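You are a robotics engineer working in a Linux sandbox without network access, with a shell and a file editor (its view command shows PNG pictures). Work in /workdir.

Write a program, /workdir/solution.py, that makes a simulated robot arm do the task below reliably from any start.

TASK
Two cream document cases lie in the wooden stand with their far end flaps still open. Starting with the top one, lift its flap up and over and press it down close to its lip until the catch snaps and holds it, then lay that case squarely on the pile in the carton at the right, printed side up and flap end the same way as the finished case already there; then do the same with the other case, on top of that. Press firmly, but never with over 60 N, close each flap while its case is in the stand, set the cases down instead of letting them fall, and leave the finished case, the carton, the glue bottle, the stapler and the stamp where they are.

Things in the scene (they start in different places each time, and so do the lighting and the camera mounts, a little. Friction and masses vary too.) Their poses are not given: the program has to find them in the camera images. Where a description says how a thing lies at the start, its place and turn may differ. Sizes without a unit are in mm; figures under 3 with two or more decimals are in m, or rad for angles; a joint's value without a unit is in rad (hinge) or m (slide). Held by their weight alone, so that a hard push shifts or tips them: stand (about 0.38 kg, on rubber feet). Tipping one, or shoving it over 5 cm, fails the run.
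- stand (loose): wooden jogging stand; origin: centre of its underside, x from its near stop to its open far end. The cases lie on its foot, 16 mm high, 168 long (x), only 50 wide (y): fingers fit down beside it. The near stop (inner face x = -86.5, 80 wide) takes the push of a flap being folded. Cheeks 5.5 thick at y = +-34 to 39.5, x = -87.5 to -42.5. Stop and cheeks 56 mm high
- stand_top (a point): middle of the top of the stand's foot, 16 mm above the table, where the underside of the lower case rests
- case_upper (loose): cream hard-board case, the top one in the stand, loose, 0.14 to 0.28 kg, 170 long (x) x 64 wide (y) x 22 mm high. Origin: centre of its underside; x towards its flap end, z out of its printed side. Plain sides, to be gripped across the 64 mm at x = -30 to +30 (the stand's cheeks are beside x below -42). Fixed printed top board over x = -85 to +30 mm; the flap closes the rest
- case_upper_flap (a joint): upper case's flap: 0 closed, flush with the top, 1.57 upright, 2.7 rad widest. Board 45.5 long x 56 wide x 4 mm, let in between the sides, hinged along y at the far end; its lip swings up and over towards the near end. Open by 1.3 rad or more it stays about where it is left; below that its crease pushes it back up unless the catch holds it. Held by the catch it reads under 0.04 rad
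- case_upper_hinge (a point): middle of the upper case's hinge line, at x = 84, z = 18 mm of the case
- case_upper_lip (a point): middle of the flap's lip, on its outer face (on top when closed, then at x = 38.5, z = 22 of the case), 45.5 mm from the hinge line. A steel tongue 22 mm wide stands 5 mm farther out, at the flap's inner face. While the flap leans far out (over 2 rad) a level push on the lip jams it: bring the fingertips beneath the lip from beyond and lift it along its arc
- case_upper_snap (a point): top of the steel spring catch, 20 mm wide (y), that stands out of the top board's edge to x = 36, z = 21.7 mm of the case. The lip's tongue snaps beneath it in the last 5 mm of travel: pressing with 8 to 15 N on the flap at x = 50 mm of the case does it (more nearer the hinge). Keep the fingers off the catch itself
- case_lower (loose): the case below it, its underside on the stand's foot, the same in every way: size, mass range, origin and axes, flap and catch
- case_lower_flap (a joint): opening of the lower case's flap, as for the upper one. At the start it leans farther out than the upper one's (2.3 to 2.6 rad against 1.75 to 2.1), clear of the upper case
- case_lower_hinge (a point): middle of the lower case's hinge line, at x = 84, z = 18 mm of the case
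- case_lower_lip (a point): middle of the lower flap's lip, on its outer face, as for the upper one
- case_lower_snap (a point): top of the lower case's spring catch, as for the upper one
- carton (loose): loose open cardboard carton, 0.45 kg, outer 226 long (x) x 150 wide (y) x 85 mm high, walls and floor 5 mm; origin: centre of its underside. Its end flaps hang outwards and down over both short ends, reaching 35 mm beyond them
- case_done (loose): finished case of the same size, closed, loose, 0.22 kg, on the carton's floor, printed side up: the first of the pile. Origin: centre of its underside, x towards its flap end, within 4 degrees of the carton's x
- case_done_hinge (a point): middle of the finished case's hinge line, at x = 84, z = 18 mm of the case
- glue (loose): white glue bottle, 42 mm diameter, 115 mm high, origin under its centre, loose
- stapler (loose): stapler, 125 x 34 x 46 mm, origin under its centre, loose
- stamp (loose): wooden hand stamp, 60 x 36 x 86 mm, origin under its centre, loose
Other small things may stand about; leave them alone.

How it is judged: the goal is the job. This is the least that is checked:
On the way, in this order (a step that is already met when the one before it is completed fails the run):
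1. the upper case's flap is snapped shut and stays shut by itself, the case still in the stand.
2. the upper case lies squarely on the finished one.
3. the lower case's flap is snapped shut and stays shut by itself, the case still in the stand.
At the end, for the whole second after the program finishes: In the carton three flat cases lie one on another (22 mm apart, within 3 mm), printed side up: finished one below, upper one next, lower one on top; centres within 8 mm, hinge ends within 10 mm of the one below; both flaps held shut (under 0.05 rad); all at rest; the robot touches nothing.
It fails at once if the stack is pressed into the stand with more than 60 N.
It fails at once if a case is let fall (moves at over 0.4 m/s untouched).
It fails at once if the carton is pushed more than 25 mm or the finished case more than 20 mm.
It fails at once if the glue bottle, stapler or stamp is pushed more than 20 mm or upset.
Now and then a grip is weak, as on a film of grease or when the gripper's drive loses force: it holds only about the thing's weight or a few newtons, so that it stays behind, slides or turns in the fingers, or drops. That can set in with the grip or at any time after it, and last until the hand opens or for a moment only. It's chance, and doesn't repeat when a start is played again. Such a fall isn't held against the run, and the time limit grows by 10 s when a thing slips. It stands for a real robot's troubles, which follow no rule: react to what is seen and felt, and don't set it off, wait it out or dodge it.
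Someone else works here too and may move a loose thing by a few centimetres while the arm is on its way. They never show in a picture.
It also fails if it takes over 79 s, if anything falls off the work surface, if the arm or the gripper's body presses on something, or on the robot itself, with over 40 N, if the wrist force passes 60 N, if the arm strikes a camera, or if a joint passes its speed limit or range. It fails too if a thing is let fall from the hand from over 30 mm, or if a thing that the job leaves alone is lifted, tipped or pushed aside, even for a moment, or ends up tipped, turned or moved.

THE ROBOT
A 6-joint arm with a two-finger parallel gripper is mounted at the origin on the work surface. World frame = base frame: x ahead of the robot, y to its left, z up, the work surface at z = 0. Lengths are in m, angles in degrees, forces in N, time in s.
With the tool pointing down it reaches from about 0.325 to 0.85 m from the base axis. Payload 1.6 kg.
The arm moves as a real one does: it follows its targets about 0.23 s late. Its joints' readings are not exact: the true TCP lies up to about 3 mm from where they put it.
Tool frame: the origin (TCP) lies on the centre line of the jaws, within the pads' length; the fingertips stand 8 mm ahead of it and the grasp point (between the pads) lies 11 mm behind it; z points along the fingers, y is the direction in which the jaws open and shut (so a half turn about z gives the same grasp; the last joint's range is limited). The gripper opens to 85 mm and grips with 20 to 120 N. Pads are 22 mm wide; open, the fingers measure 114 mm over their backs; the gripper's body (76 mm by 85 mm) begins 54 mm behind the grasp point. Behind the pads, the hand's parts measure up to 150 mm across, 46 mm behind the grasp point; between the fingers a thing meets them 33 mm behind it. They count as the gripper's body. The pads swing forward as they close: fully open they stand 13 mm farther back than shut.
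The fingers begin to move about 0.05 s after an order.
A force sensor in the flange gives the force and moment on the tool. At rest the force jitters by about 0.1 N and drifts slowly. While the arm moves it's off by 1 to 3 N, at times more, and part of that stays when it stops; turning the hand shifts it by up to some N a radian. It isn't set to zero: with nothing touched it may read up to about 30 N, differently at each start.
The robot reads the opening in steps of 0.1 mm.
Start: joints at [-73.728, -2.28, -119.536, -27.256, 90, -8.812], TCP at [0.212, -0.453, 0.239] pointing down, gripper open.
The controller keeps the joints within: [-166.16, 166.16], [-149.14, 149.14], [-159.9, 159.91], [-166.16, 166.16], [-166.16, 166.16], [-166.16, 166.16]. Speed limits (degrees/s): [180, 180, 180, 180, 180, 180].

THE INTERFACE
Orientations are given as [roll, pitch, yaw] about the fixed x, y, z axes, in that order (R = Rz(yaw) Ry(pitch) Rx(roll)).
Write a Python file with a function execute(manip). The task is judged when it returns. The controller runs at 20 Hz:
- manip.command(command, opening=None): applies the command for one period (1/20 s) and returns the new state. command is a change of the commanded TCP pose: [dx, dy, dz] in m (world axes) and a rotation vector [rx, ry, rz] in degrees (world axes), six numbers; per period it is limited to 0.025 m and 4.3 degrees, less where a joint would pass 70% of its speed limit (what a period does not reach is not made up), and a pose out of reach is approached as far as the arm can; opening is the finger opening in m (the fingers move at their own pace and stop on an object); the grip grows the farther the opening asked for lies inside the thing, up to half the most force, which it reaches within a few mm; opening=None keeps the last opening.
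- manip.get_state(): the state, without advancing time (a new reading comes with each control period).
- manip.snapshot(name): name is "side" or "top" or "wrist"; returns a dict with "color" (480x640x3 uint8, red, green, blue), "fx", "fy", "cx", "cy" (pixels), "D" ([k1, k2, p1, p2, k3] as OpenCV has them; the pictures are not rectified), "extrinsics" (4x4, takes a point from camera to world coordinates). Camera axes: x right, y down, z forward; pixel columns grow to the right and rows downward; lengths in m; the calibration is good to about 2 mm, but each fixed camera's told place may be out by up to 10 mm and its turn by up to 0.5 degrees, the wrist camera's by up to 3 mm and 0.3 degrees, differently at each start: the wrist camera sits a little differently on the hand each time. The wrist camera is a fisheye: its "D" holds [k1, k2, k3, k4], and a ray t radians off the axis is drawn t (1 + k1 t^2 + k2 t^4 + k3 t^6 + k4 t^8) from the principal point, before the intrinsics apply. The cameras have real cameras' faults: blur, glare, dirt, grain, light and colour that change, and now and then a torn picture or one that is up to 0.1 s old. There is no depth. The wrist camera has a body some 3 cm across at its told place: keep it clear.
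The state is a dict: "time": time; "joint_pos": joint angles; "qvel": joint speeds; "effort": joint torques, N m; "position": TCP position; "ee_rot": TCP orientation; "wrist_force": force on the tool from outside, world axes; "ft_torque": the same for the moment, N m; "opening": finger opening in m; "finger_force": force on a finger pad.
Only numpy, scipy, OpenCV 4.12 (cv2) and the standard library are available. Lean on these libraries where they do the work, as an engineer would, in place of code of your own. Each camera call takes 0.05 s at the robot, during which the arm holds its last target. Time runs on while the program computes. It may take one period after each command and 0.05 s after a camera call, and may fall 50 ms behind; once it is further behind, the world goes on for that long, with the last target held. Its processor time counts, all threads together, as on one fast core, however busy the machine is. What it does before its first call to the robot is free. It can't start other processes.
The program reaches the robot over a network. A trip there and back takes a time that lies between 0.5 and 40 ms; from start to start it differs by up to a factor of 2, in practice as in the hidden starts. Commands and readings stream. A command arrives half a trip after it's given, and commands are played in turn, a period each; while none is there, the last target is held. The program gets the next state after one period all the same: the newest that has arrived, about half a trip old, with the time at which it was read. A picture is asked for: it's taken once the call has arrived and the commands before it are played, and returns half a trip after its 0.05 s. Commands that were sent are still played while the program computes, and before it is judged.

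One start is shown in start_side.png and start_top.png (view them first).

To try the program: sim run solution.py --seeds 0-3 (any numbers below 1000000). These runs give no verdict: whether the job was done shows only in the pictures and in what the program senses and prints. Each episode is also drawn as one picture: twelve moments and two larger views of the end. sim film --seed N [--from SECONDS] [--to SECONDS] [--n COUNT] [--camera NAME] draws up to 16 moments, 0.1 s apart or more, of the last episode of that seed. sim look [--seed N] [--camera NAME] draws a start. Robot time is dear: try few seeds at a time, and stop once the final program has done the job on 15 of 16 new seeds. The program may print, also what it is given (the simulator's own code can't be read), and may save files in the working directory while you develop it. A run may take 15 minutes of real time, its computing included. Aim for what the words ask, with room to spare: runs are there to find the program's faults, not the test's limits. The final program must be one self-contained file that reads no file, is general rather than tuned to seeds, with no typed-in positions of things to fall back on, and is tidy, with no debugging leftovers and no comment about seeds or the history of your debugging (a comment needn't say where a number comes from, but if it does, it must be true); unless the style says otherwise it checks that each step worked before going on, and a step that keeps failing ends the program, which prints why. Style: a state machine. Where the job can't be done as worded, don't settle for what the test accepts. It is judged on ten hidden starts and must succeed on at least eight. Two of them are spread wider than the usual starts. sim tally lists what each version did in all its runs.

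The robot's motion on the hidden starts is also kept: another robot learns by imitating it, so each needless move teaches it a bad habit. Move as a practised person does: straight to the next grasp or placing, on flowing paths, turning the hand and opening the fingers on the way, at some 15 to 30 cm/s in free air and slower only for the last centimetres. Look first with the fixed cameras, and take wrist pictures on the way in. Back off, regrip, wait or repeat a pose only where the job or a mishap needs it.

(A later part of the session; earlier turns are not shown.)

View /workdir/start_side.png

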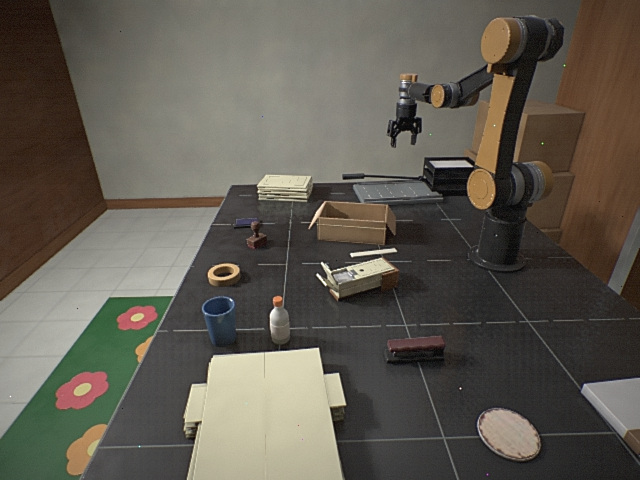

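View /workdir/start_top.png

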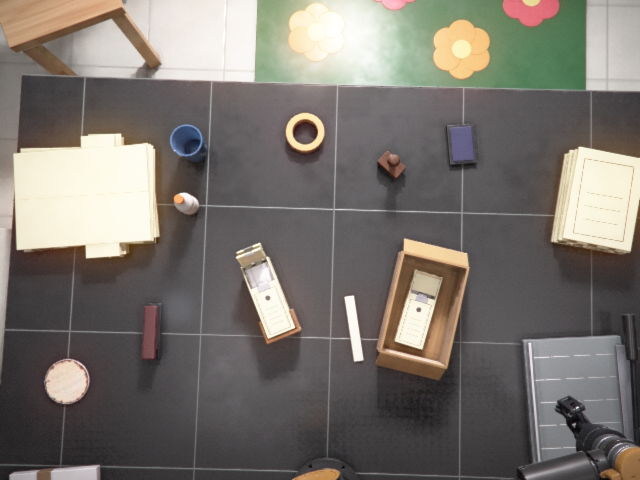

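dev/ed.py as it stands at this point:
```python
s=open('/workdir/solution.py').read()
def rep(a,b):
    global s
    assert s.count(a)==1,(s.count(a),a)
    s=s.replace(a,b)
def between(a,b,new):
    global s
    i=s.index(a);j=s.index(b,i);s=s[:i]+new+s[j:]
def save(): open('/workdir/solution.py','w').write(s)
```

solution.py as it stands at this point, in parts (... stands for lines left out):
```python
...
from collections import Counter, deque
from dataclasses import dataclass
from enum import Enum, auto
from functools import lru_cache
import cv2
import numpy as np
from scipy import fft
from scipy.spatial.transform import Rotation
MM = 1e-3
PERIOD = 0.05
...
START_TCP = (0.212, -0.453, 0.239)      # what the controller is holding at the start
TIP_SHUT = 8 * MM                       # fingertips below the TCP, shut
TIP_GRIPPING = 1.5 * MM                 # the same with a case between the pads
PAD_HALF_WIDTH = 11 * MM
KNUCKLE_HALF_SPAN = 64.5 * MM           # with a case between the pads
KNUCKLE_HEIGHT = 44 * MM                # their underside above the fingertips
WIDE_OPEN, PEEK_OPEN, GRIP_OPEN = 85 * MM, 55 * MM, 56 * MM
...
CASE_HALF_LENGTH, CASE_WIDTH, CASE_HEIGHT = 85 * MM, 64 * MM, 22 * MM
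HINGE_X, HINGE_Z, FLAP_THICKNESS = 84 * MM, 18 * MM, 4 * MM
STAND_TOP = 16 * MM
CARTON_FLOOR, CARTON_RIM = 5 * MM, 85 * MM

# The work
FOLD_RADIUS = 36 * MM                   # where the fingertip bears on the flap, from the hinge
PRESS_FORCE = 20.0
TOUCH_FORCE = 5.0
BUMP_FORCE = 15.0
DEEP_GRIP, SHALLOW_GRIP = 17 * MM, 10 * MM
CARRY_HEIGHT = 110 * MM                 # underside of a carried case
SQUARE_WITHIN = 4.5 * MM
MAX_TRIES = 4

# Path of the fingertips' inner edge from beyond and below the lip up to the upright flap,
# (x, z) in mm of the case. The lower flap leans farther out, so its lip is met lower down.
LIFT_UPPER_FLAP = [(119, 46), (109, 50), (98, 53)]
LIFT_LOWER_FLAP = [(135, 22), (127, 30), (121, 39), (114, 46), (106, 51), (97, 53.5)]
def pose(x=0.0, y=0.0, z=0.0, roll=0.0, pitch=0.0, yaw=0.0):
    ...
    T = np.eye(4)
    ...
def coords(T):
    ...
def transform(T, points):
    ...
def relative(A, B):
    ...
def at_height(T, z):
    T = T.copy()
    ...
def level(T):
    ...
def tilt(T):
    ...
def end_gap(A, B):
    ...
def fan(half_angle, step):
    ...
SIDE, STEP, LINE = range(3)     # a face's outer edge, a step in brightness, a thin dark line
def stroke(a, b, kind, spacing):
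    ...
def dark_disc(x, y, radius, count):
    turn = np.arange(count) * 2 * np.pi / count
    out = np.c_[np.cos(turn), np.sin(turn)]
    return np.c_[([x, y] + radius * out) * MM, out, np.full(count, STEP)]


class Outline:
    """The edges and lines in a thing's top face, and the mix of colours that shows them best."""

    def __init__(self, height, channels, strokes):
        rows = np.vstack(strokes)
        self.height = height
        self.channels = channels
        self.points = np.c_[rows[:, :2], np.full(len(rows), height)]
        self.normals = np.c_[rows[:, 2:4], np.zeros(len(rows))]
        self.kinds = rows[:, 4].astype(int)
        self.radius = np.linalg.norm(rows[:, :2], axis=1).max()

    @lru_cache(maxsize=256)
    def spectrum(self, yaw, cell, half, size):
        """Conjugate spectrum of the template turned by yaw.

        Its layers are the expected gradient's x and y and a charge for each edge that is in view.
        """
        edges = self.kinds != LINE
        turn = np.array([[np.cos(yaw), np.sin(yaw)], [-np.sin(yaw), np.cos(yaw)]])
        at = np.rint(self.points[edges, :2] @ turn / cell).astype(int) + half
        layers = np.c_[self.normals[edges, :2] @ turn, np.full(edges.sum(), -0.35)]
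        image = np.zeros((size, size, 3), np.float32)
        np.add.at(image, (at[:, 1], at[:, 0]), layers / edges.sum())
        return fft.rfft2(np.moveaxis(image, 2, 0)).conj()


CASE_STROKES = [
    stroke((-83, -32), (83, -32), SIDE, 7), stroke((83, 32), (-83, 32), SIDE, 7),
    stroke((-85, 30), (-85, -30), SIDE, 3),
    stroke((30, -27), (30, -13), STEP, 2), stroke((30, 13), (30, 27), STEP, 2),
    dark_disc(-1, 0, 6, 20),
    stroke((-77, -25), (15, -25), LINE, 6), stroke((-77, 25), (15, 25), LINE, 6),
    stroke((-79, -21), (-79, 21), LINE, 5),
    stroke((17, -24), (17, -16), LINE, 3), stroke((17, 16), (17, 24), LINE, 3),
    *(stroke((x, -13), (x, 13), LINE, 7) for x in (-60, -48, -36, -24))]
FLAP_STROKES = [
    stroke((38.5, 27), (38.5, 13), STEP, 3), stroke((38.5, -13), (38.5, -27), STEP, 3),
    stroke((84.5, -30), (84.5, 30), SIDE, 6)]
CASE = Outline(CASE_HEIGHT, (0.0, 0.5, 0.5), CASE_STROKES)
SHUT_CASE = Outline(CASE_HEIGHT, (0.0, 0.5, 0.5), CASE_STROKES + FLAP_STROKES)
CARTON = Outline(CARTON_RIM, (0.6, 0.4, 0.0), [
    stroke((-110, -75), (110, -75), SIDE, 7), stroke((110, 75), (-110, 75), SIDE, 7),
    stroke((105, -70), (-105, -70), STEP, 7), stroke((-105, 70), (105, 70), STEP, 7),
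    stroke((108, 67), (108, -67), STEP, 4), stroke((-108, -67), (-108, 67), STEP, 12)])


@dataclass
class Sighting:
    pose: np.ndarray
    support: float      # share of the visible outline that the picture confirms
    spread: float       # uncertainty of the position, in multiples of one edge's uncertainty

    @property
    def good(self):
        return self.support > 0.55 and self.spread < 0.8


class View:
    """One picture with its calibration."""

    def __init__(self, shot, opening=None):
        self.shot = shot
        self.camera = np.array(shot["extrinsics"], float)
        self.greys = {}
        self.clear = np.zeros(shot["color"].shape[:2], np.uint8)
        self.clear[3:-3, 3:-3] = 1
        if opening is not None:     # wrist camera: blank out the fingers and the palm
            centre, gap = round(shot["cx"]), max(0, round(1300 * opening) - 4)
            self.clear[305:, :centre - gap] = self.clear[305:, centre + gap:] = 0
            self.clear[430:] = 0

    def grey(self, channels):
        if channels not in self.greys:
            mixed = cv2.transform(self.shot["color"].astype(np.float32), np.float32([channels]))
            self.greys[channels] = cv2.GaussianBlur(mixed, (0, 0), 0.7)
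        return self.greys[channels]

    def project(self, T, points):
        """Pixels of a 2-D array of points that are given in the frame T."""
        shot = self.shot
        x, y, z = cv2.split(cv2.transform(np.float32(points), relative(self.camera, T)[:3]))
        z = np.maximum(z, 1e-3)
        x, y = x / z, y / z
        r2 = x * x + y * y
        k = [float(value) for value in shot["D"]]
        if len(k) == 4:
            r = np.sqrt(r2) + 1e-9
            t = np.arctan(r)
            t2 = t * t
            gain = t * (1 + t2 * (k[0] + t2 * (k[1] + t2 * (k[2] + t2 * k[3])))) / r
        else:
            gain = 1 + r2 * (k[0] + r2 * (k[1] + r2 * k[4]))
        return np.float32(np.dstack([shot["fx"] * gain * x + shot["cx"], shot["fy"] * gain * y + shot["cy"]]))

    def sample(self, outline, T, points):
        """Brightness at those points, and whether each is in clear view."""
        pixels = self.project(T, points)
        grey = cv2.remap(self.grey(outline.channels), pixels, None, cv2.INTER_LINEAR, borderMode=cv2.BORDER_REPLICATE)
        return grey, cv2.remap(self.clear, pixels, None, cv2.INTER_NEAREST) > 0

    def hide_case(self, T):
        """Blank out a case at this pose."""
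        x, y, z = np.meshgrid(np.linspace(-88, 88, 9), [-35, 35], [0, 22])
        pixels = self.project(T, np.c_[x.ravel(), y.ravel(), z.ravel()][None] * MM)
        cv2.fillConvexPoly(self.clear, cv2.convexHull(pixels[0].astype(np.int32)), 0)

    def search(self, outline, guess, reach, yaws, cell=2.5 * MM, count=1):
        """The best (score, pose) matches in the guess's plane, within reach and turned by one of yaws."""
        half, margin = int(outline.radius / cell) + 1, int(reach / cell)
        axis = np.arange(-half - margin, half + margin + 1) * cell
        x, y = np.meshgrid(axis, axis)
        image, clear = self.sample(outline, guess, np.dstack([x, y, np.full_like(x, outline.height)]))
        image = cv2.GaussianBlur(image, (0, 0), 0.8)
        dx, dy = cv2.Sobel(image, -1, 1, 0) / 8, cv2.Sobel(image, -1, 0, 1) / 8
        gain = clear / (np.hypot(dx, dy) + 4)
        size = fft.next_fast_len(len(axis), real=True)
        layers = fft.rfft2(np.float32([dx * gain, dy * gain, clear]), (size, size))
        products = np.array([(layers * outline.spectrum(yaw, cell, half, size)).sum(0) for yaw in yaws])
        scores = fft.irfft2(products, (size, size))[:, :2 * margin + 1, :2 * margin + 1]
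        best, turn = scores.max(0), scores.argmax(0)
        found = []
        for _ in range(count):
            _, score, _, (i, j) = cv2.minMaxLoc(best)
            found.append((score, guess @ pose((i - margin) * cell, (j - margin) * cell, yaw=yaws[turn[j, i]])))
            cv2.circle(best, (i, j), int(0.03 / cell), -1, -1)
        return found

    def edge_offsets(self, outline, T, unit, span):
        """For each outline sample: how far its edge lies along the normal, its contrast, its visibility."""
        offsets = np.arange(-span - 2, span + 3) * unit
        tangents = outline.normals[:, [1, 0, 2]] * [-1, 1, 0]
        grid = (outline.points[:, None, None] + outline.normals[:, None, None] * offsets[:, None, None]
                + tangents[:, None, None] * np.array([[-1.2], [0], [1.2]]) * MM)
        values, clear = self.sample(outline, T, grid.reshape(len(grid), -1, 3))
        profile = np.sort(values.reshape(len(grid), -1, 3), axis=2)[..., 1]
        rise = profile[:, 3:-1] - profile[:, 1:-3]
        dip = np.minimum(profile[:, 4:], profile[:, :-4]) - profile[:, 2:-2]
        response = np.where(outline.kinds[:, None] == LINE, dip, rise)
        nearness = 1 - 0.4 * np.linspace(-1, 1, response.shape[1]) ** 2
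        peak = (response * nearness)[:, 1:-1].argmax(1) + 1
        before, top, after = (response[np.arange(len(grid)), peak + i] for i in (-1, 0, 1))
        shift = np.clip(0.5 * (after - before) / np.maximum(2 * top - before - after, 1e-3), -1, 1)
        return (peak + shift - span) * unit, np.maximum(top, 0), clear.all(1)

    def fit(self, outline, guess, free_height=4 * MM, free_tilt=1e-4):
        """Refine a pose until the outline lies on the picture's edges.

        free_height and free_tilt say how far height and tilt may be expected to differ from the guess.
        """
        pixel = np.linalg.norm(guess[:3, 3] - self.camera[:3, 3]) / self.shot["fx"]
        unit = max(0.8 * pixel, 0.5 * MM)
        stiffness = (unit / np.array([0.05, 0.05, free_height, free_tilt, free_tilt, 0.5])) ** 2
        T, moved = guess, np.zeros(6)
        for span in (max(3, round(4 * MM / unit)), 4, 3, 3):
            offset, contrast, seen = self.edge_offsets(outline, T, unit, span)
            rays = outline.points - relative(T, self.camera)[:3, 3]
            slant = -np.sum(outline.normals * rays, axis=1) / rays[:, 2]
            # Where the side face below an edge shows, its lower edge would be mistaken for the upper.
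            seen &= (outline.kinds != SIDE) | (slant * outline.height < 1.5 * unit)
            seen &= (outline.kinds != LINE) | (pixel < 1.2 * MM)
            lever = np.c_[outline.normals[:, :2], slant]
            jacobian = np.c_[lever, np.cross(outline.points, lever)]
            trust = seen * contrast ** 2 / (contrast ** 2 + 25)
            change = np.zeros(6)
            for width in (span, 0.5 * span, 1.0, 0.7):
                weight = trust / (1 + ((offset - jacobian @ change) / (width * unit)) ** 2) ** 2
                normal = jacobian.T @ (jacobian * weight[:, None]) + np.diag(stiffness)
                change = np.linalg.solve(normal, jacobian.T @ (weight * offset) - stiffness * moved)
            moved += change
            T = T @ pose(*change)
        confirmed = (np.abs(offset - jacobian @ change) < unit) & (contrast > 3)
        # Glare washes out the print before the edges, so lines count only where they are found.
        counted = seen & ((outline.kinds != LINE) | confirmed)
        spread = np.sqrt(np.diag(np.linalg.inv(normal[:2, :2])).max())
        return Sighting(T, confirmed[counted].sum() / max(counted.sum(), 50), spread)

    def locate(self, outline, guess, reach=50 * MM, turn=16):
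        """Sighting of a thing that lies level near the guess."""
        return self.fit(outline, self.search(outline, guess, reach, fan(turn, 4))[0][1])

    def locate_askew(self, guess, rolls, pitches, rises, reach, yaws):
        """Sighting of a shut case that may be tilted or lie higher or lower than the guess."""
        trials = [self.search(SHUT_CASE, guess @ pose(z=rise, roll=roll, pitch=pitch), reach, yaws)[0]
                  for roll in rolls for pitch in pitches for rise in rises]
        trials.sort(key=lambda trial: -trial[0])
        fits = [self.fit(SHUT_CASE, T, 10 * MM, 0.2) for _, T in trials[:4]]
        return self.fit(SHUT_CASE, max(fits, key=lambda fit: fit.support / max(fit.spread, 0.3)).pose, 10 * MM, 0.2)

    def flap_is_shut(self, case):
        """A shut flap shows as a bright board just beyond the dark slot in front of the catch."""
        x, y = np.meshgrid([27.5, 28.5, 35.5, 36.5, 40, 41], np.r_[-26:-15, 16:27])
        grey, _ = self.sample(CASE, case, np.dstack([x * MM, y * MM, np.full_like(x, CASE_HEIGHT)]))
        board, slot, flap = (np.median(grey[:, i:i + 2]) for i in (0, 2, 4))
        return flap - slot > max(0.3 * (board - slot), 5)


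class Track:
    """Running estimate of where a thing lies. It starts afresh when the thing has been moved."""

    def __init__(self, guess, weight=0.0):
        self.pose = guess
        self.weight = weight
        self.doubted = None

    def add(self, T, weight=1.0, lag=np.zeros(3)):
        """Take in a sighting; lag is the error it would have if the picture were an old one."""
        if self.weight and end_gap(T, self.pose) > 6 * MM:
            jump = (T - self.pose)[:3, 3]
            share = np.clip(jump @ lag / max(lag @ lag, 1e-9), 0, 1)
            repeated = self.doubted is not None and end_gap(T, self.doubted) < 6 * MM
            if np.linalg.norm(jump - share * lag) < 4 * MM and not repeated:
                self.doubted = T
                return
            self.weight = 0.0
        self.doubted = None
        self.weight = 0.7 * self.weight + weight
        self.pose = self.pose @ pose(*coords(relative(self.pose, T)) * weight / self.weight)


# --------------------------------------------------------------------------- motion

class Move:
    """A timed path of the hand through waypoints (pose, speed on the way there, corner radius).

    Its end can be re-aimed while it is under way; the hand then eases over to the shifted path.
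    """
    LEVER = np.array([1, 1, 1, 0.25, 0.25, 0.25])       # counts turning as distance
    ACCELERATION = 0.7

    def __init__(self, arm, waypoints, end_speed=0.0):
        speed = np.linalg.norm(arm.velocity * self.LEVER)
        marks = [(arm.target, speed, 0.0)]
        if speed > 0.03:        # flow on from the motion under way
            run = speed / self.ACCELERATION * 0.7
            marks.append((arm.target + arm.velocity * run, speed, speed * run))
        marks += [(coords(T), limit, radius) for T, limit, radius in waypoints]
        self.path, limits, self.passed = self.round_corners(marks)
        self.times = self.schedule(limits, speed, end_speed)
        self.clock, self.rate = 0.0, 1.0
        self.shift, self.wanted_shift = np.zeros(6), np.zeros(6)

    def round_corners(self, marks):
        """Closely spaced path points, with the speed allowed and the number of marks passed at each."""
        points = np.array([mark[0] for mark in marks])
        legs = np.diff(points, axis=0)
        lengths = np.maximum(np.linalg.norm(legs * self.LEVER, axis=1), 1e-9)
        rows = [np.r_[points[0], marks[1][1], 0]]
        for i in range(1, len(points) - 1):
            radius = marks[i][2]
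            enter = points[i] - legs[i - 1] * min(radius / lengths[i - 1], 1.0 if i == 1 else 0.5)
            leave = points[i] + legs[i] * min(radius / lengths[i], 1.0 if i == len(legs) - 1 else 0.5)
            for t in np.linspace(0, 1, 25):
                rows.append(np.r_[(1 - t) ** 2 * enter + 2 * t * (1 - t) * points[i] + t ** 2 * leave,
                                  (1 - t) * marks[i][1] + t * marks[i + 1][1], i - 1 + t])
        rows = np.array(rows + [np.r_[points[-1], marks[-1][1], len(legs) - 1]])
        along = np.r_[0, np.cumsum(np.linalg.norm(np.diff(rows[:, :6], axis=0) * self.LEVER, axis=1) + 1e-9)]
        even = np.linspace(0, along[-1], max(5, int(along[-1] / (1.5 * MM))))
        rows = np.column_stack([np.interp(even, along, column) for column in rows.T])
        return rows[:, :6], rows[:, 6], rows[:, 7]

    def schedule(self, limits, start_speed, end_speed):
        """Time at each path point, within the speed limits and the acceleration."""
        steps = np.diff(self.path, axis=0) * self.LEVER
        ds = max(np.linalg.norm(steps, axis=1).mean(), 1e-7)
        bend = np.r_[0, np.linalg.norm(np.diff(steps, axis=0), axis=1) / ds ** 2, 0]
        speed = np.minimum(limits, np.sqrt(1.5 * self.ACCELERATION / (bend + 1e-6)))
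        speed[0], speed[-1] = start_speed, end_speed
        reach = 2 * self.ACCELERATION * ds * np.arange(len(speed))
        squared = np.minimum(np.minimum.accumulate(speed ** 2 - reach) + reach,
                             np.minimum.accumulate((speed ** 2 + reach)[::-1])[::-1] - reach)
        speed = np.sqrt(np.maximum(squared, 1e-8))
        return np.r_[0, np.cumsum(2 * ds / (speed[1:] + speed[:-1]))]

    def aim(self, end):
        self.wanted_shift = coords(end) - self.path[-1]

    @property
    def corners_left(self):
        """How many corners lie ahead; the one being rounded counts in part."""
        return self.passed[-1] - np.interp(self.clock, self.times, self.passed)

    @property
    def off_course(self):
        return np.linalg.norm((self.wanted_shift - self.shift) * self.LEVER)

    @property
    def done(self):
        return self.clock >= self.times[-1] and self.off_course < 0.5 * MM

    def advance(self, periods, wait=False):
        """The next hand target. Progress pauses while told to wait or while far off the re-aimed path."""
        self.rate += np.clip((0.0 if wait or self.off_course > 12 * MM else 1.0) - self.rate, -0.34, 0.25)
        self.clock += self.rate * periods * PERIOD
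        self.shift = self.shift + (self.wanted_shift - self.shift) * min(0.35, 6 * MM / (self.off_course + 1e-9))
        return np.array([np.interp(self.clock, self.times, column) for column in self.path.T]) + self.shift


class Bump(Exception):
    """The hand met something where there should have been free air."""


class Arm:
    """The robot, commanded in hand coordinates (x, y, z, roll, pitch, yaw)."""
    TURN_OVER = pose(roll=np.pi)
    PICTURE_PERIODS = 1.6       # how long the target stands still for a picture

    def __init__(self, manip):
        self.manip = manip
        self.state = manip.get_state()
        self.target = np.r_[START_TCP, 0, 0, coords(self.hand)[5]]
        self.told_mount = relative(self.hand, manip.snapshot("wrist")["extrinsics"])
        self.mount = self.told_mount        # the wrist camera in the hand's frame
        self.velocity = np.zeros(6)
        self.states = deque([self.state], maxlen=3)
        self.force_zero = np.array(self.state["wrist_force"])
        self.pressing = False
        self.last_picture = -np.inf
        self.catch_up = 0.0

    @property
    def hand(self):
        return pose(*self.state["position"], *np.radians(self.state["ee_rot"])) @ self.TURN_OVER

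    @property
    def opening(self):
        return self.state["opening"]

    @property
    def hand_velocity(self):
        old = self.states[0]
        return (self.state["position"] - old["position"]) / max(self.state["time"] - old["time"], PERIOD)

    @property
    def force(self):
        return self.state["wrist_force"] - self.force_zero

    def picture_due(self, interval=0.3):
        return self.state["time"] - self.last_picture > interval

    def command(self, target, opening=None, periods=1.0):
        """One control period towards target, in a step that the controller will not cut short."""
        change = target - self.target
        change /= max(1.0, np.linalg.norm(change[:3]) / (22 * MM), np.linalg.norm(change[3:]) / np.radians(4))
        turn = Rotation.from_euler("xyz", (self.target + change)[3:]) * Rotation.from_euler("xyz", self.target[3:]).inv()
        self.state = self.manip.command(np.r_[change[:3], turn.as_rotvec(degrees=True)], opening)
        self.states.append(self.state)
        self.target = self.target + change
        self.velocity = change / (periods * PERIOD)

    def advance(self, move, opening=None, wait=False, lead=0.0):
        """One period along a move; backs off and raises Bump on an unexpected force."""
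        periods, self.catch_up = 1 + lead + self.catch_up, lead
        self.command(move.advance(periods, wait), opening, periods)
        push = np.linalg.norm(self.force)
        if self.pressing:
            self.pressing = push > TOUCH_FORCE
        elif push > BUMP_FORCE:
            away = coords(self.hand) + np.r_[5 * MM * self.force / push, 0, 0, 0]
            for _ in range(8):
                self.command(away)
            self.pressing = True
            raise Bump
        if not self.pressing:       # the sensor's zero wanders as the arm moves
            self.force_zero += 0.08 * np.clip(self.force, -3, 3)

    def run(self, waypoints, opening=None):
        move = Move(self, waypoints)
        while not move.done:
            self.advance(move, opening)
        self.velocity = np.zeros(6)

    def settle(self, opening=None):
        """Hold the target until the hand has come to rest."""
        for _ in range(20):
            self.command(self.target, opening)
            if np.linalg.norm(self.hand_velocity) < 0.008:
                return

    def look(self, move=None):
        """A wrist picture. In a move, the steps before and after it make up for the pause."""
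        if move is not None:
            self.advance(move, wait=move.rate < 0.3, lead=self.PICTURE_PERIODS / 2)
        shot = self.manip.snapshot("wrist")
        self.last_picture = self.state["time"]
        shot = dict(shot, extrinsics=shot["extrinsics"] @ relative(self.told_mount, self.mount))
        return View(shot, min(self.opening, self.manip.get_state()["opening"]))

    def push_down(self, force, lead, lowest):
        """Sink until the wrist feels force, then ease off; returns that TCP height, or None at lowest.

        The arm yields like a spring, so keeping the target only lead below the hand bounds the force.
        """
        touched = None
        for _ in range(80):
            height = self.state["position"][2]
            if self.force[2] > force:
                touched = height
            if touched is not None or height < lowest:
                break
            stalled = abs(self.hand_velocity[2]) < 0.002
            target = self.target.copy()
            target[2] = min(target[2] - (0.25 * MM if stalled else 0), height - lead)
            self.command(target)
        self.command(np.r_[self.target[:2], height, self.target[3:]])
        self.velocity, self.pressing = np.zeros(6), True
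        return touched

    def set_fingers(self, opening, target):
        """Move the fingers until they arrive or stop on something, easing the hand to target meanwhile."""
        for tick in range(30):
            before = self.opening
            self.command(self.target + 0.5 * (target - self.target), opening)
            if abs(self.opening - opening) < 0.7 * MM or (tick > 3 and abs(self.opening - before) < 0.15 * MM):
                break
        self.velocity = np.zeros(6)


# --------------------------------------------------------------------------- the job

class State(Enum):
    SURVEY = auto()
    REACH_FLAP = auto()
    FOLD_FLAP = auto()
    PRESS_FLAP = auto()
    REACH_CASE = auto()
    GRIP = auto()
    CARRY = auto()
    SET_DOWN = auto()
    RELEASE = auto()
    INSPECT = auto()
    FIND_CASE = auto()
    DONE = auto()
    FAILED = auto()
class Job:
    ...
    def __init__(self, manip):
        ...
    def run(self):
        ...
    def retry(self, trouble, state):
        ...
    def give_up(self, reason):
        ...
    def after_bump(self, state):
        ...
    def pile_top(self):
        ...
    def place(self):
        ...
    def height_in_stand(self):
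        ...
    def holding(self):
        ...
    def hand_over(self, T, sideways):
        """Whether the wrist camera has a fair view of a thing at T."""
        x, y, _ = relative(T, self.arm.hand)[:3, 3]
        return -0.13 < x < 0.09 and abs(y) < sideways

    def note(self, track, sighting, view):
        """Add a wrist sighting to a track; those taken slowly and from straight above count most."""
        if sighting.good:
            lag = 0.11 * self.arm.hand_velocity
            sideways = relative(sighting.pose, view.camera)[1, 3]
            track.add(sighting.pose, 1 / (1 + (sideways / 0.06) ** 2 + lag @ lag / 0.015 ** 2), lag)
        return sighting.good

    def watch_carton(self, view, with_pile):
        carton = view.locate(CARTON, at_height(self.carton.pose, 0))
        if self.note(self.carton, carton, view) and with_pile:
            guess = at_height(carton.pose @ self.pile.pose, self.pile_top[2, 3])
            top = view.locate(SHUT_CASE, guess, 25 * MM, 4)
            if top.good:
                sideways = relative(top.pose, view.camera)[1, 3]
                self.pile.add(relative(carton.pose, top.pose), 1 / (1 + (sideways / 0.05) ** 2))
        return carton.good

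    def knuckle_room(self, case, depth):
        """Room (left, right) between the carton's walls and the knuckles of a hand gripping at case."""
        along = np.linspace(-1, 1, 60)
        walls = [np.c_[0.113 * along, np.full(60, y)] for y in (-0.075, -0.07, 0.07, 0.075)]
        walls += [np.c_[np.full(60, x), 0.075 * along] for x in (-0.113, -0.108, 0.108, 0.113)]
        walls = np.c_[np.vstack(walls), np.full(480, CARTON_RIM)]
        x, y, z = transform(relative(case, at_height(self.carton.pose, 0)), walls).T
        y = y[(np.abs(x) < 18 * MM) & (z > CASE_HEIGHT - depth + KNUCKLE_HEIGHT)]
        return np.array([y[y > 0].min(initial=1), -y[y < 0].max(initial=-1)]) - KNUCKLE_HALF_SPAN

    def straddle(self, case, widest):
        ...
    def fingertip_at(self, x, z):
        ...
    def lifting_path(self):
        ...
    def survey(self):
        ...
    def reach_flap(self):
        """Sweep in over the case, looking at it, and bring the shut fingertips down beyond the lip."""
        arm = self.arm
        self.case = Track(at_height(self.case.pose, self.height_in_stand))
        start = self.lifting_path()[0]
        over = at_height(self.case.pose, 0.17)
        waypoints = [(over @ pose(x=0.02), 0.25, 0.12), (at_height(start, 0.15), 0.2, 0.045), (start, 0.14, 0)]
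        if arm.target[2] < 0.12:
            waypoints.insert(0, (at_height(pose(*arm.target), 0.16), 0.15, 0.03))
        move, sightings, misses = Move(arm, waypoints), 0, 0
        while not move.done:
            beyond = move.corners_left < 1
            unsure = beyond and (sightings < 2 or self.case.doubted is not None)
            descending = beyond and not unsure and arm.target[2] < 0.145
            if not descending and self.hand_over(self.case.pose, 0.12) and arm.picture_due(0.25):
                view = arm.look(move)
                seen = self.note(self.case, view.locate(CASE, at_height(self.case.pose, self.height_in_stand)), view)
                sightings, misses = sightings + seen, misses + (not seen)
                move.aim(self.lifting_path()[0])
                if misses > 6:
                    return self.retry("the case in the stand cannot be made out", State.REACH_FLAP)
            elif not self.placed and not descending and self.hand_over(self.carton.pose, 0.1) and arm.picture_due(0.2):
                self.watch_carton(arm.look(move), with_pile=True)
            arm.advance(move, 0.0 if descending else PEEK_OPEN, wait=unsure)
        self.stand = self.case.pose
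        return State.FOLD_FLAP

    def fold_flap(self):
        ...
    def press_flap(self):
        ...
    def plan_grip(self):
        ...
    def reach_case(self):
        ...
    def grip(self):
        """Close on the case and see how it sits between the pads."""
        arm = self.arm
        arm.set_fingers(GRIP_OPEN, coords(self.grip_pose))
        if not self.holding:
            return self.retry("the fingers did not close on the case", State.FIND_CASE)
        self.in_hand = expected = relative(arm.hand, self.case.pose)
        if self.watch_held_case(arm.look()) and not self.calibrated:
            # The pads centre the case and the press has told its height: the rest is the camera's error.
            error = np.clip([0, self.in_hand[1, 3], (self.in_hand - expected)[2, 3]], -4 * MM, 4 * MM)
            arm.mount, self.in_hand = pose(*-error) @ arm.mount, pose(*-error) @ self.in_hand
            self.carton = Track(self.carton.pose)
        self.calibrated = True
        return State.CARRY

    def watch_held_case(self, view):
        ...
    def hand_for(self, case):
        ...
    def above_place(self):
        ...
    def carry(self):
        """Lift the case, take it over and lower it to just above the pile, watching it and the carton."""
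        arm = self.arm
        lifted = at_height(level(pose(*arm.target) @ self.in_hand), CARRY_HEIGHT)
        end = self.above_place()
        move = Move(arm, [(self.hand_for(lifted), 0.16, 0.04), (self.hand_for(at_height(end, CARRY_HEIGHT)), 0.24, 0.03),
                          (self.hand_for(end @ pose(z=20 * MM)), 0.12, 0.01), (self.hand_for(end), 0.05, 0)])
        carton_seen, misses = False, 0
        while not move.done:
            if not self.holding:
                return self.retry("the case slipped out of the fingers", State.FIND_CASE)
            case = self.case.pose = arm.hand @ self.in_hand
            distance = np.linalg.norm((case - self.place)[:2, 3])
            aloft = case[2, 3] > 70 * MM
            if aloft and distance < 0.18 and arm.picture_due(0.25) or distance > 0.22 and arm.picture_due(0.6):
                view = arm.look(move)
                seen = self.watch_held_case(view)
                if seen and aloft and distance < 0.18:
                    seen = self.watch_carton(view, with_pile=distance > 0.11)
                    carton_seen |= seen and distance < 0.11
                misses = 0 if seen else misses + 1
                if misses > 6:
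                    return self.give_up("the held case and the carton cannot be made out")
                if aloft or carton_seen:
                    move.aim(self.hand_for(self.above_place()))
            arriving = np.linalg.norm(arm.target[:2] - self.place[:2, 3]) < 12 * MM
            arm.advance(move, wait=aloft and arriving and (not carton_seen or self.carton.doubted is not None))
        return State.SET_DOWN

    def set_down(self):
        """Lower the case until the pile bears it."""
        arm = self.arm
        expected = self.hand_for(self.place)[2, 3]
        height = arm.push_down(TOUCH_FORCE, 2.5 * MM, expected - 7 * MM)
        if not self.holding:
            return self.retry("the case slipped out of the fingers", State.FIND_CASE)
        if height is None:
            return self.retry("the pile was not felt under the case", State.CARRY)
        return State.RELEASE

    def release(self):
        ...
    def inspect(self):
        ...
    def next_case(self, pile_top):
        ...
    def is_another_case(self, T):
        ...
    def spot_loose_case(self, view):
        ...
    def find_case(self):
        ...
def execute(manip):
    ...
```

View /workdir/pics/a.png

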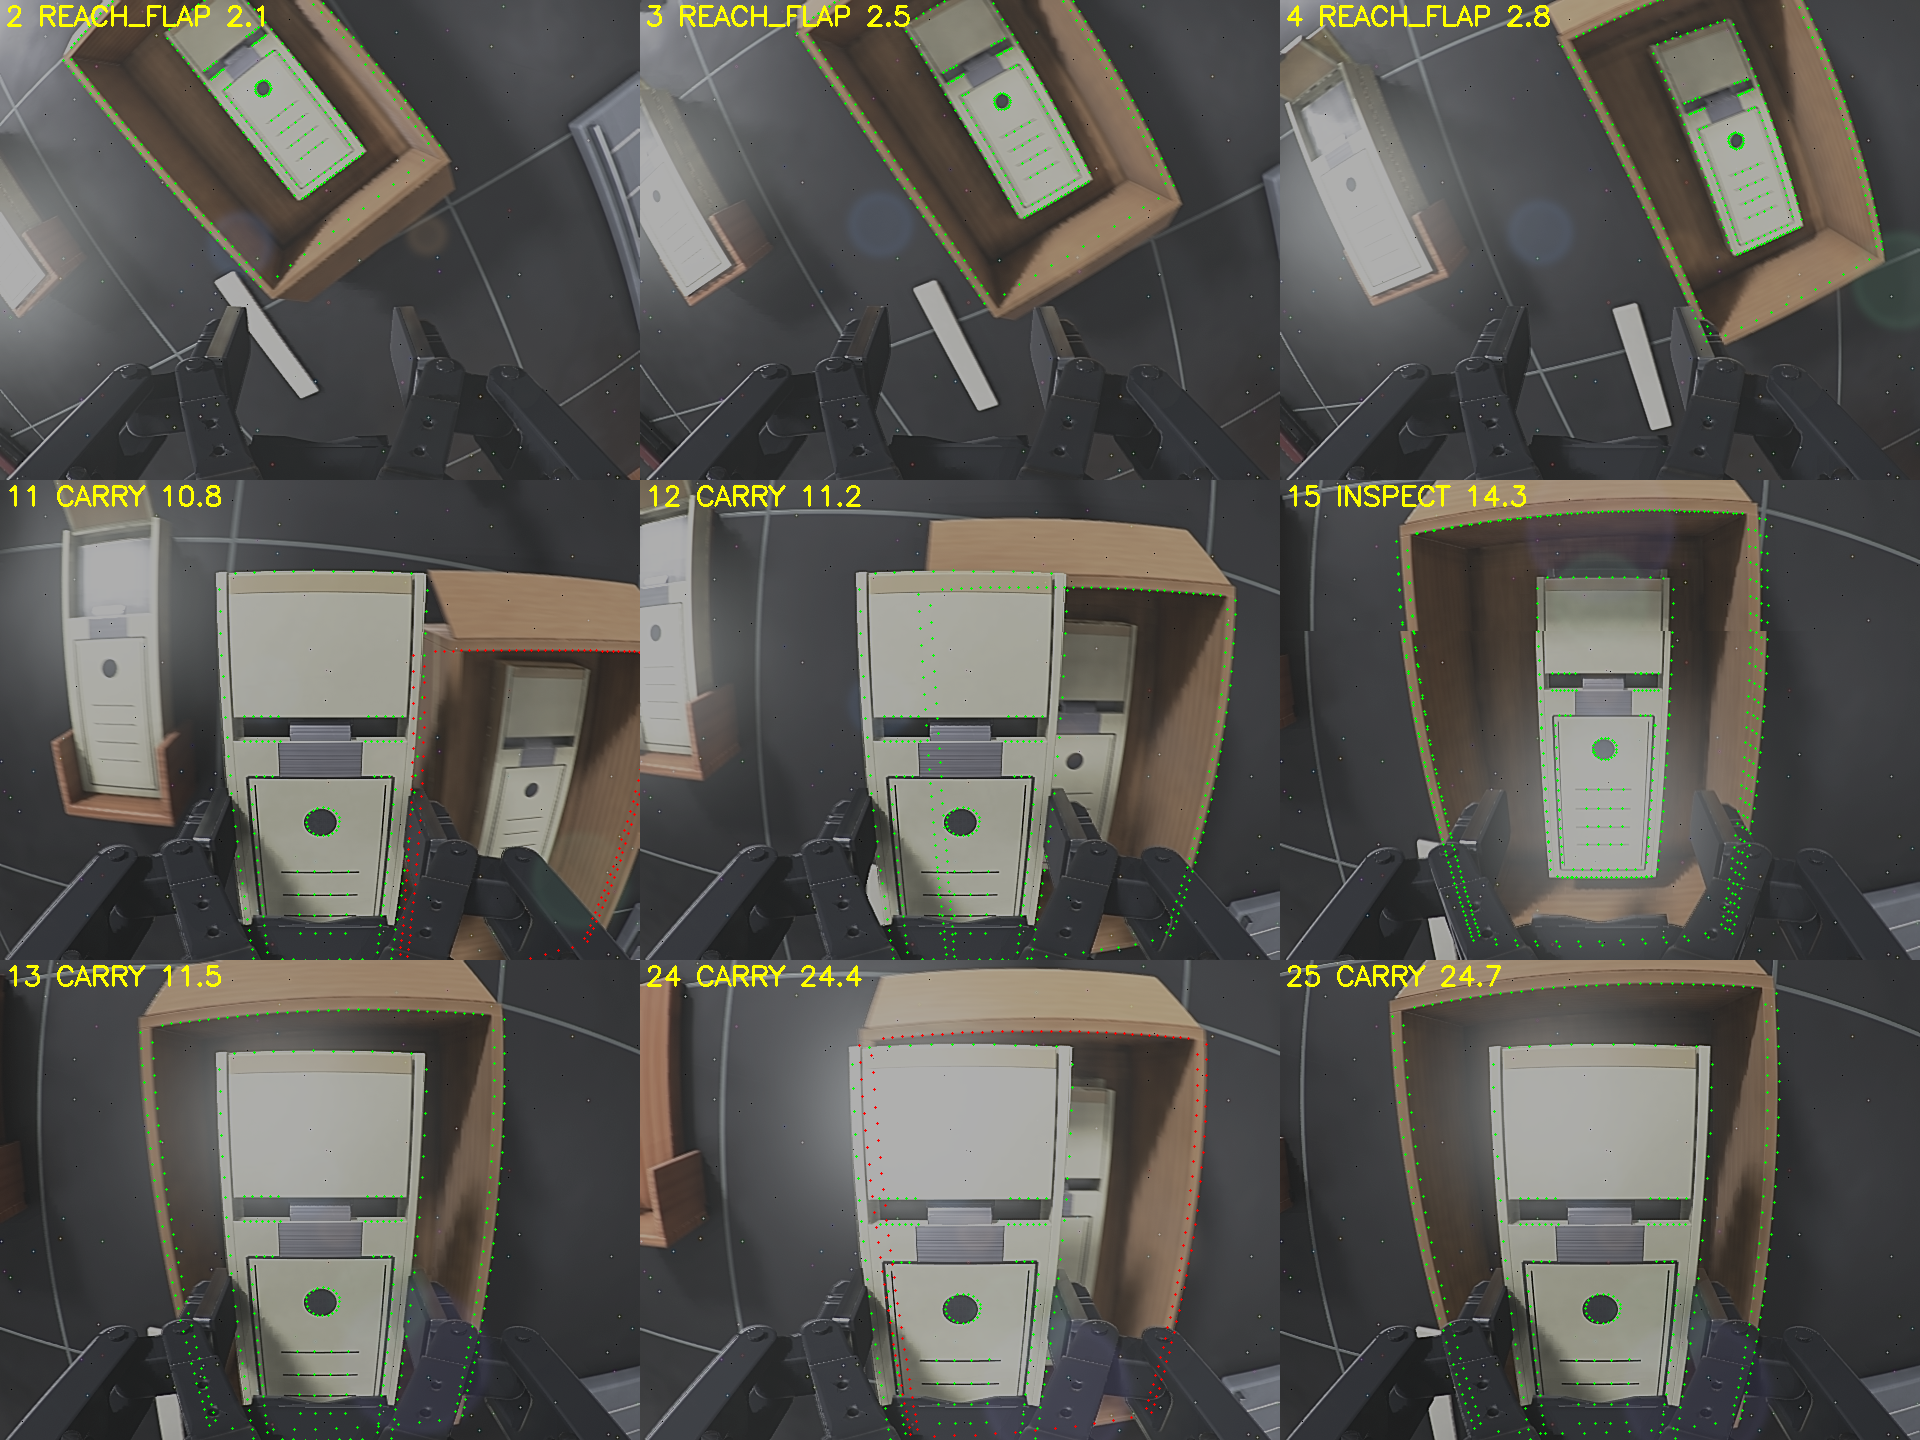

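```bash
cd /workdir; python3 - <<'E'
import sys;sys.path.insert(0,'dev')
from ed import *
rep("stroke((108, 67), (108, -67), STEP, 4), stroke((-108, -67), (-108, 67), STEP, 12)])","stroke((108, 67), (108, -67), STEP, 3)])")
between("        move, sightings, misses = Move","        self.stand = self.case.pose\n        return State.FOLD",'''        move, sightings, misses = Move(arm, waypoints), 0, 0
        while not move.done:
            unsure = move.corners_left < 0.8 and (sightings < 2 or self.case.doubted is not None)
            descending = move.corners_left < 0.6 and not unsure
            if not descending and arm.picture_due(0.22):
                if unsure or self.hand_over(self.case.pose, 0.13):
                    view = arm.look(move)
                    seen = self.note(self.case, view.locate(CASE, at_height(self.case.pose, self.height_in_stand)), view)
                    sightings, misses = sightings + seen, misses + (not seen)
                    move.aim(self.lifting_path()[0])
                    if misses > 6:
                        return self.retry("the case in the stand cannot be made out", State.REACH_FLAP)
                elif not self.placed and self.hand_over(self.carton.pose, 0.12):
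                    self.watch_carton(arm.look(move))
            arm.advance(move, 0.0 if descending else PEEK_OPEN, wait=unsure)
''')
rep("""        x, y, _ = relative(T, self.arm.hand)[:3, 3]
        return -0.13 < x < 0.09 and abs(y) < sideways""","""        ahead, left, _ = relative(self.arm.hand, T)[:3, 3]
        return -0.1 < ahead < 0.08 and abs(left) < sideways""")
between("    def watch_carton","    def knuckle_room",'''    def watch_carton(self, view, with_pile=True):
        """Follow the carton by its rim, which still shows when a held case hides the pile."""
        carton = view.locate(CARTON, at_height(self.carton.pose, 0))
        if self.note(self.carton, carton, view) and with_pile:
            guess = at_height(carton.pose @ self.pile.pose, self.pile_top[2, 3])
            top = view.locate(SHUT_CASE, guess, 25 * MM, 4)
            if top.good:
                self.pile.add(relative(carton.pose, top.pose), min(1.0, 0.05 * top.support / top.spread ** 2))
        return carton.good

''')
between("            if aloft and distance < 0.18 and arm.picture_due(0.25)","                misses = 0 if seen",'''            in_sight = aloft and distance < 0.17
            if arm.picture_due(0.12 if in_sight and distance > 0.08 else 0.25 if in_sight else 0.8):
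                view = arm.look(move)
                seen = self.watch_held_case(view)
                if seen and in_sight:
                    seen = self.watch_carton(view, with_pile=distance > 0.08)
                    carton_seen |= seen and distance < 0.11
''')
rep("""                return self.retry("the case slipped out of the fingers", State.FIND_CASE)
            case = self.case.pose = arm.hand @ self.in_hand
""","""                return self.retry("the case slipped out of the fingers", State.FIND_CASE)
            case = self.case.pose = arm.hand @ self.in_hand
            if arm.state["finger_force"] < WEAK_GRIP and np.linalg.norm((case - source)[:3, 3]) < 12 * MM:
                return self.retry("the grip is weak", State.REGRIP)
""")
rep("""        lifted = at_height(level(pose(*arm.target) @ self.in_hand), CARRY_HEIGHT)
""","""        source = arm.hand @ self.in_hand
        lifted = at_height(level(source), CARRY_HEIGHT)
""")
rep("BUMP_FORCE = 15.0\n","BUMP_FORCE = 15.0\nWEAK_GRIP = 30.0                        # a sound grip presses each pad with twice this\n")
rep("    SET_DOWN = auto()\n","    REGRIP = auto()\n    SET_DOWN = auto()\n")
rep("    def set_down(self):",'''    def regrip(self):
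        """The grip faded before the case was clear of its support: put it back and let go."""
        arm = self.arm
        back = coords(self.grip_pose)
        for _ in range(20):
            arm.command(back)
            borne = arm.force[2] > TOUCH_FORCE
            if borne or abs(arm.state["position"][2] - back[2]) < 2 * MM and abs(arm.hand_velocity[2]) < 0.004:
                break
        opening, shift = self.straddle(self.case.pose, 4 * MM)
        arm.set_fingers(opening, coords(self.grip_pose @ pose(y=shift)))
        self.case.pose = self.grip_pose @ self.in_hand
        return State.GRIP

    def set_down(self):''')
rep("""        arm.set_fingers(GRIP_OPEN, coords(self.grip_pose))
""","""        target = coords(self.grip_pose)
        arm.set_fingers(CASE_WIDTH + 2 * MM, target)
        for opening in np.linspace(CASE_WIDTH, CASE_WIDTH - 4 * MM, 3):     # the pads swing down as they close
            arm.command(target, opening)
        arm.set_fingers(GRIP_OPEN, target)
""")
rep("if abs(self.opening - opening) < 0.7 * MM or (tick > 3 and abs(self.opening - before) < 0.15 * MM):","if abs(self.opening - opening) < 1.5 * MM or (tick > 1 and abs(self.opening - before) < 0.15 * MM):")
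rep("""        elif push > BUMP_FORCE:""","""        elif push > BUMP_FORCE and np.linalg.norm(self.states[-2]["wrist_force"] - self.force_zero) > TOUCH_FORCE:""")
save()
E
cat > dev/t5.py <<'E'
import sys,pickle,glob;sys.path.insert(0,'.')
from solution import *
np.set_printoptions(precision=1,suppress=True,linewidth=200)
f=lambda T:coords(T)[[0,1,5]]*[1e3,1e3,57.3]
class M:
    def __init__(s,p):s.p=p
    def snapshot(s,n):return s.p
for fn in sys.argv[1:]:
    L=pickle.load(open(fn,'rb'));j=Job.__new__(Job);j.manip=M(L['pics'][1]);j.placed=0;j.survey()
    print(fn,'top rel',f(j.pile.pose),f(j.carton.pose))
    for i,p in enumerate(L['pics'][2:],2):
        if p['st']=='INSPECT':break
        ev=[e for e in L['ev'] if e[0]==i]
        if not any(e[1]=='carton' for e in ev):continue
        v=View(p,p['state']['opening'])
        if p['st']=='CARRY':v.hide_case(ev[0][2])
        c=v.locate(CARTON,j.carton.pose);t=v.locate(SHUT_CASE,c.pose@j.pile.pose,.025,4)
        print('  ',i,p['st'],'C',c.good,'%.2f %.2f'%(c.support,c.spread),f(c.pose),'P',t.good,'%.2f %.2f'%(t.support,t.spread),f(t.pose),'rel',f(relative(c.pose,t.pose)))
E
python3 dev/t5.py data/r_2217*.pkl data/r_2218*.pkl
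```

```text
data/r_221736201.pkl top rel [ 3.8 -4.7  3.1] [ 569.1 -312.8   14.1]
   9 CARRY C True 0.96 0.31 [ 563.6 -303.8   13.7] P True 0.83 0.19 [ 568.7 -305.6   16.9] rel [ 4.5 -2.9  3.3]
   10 CARRY C True 0.85 0.26 [ 564.  -303.6   13.8] P True 0.75 0.25 [ 569.3 -304.8   16.5] rel [ 4.8 -2.5  2.7]
   11 CARRY C True 0.97 0.16 [ 563.6 -302.7   13.8] P False 0.14 15.40 [ 575.1 -330.7   14. ] rel [  4.5 -29.9   0.3]
   12 CARRY C True 1.00 0.15 [ 563.7 -302.6   13.8] P False 0.00 100.00 [ 578.1 -329.5   16.9] rel [  7.6 -29.5   3.1]
data/r_221855380.pkl top rel [ 3.7  8.7 -2.9] [ 553.  -309.7   15.5]
   10 CARRY C True 0.66 0.49 [ 532.6 -314.1   15.3] P True 0.67 0.29 [ 533.3 -304.8   12.3] rel [ 3.1  8.8 -3. ]
   11 CARRY C True 0.75 0.39 [ 532.4 -312.5   15.2] P True 0.56 0.37 [ 534.6 -301.5   10.9] rel [ 4.9 10.1 -4.3]
   12 CARRY C True 0.97 0.30 [ 532.6 -312.5   15. ] P False 0.10 100.00 [ 553.9 -324.5   14.1] rel [ 17.5 -17.1  -0.9]
   13 CARRY C True 0.98 0.17 [ 532.8 -312.7   15.3] P False 0.00 100.00 [ 539.6 -281.7   12.4] rel [14.7 28.1 -2.9]
data/r_221857751.pkl top rel [ 8.5 -1.7 -2.7] [ 465.5 -192.4  -15.2]
   2 REACH_FLAP C True 0.88 0.20 [ 465.7 -183.5  -15.2] P True 0.94 0.18 [ 471.8 -186.9  -17.5] rel [ 6.8 -1.7 -2.3]
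   3 REACH_FLAP C False 0.29 0.55 [ 444.9 -176.6  -18. ] P True 0.89 0.20 [ 471.3 -188.3  -17.8] rel [28.7 -3.   0.2]
   4 REACH_FLAP C False 0.48 81.16 [ 464.7 -185.8  -14.6] P True 0.83 0.23 [ 471.3 -188.5  -17.6] rel [ 7.1 -0.9 -3. ]
   5 REACH_FLAP C True 0.82 0.19 [ 463.8 -186.7  -15.1] P True 0.90 0.17 [ 471.2 -188.9  -17.7] rel [ 7.8 -0.2 -2.5]
data/r_221857753.pkl top rel [  2.9 -10.1  -2.5] [ 516.7 -216.8    8.7]
   2 REACH_FLAP C True 0.85 0.26 [ 503.9 -204.3    8.9] P True 0.90 0.14 [ 507.4 -212.6    6.4] rel [ 2.1 -8.8 -2.4]
   3 REACH_FLAP C True 0.86 0.36 [ 504.  -204.7    9. ] P True 0.84 0.18 [ 507.2 -212.6    6.6] rel [ 2.  -8.3 -2.4]
   4 REACH_FLAP C True 0.84 0.27 [ 503.8 -205.4    9.2] P True 0.81 0.19 [ 507.3 -212.4    6.7] rel [ 2.3 -7.5 -2.5]
   11 CARRY C False 0.70 83.25 [ 499.4 -191.6    8.5] P True 0.88 0.29 [ 506.1 -215.7    5.7] rel [  3.  -24.9  -2.9]
   12 CARRY C True 0.77 0.32 [ 501.5 -205.7    8.5] P True 0.80 0.32 [ 507.9 -213.1    5.4] rel [ 5.3 -8.3 -3.2]
   13 CARRY C True 0.92 0.20 [ 502.  -206.8    8.5] P False 0.00 100.00 [ 516.2 -190.2    5.9] rel [16.5 14.3 -2.5]
   14 CARRY C True 0.92 0.19 [ 502.3 -206.6    8.5] P False 0.00 100.00 [ 506.8 -193.5    5.9] rel [ 6.4 12.3 -2.5]
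data/r_221857885.pkl top rel [16.9  0.9 -2. ] [ 472.1 -315.4   -8.7]
   2 REACH_FLAP C False 0.51 74.19 [ 485.6 -309.6   -8.6] P True 0.99 0.24 [ 495.1 -309.3  -10.5] rel [ 9.3  1.8 -1.9]
   12 CARRY C True 0.86 0.30 [ 486.  -313.6   -9.3] P True 0.80 0.21 [ 493.5 -314.6  -11.2] rel [ 7.6  0.2 -1.8]
   13 CARRY C True 0.73 0.32 [ 486.4 -314.7   -9. ] P True 0.71 0.24 [ 494.3 -314.3  -11.9] rel [ 7.7  1.6 -2.9]
   14 CARRY C True 0.89 0.18 [ 486.7 -313.8   -9.1] P False 0.00 100.00 [ 497.3 -334.8  -11.1] rel [ 13.7 -19.   -2. ]
   15 CARRY C True 0.99 0.19 [ 487.  -313.7   -9.1] P False 0.00 100.00 [ 497.1 -337.1  -11. ] rel [ 13.6 -21.5  -2. ]
```

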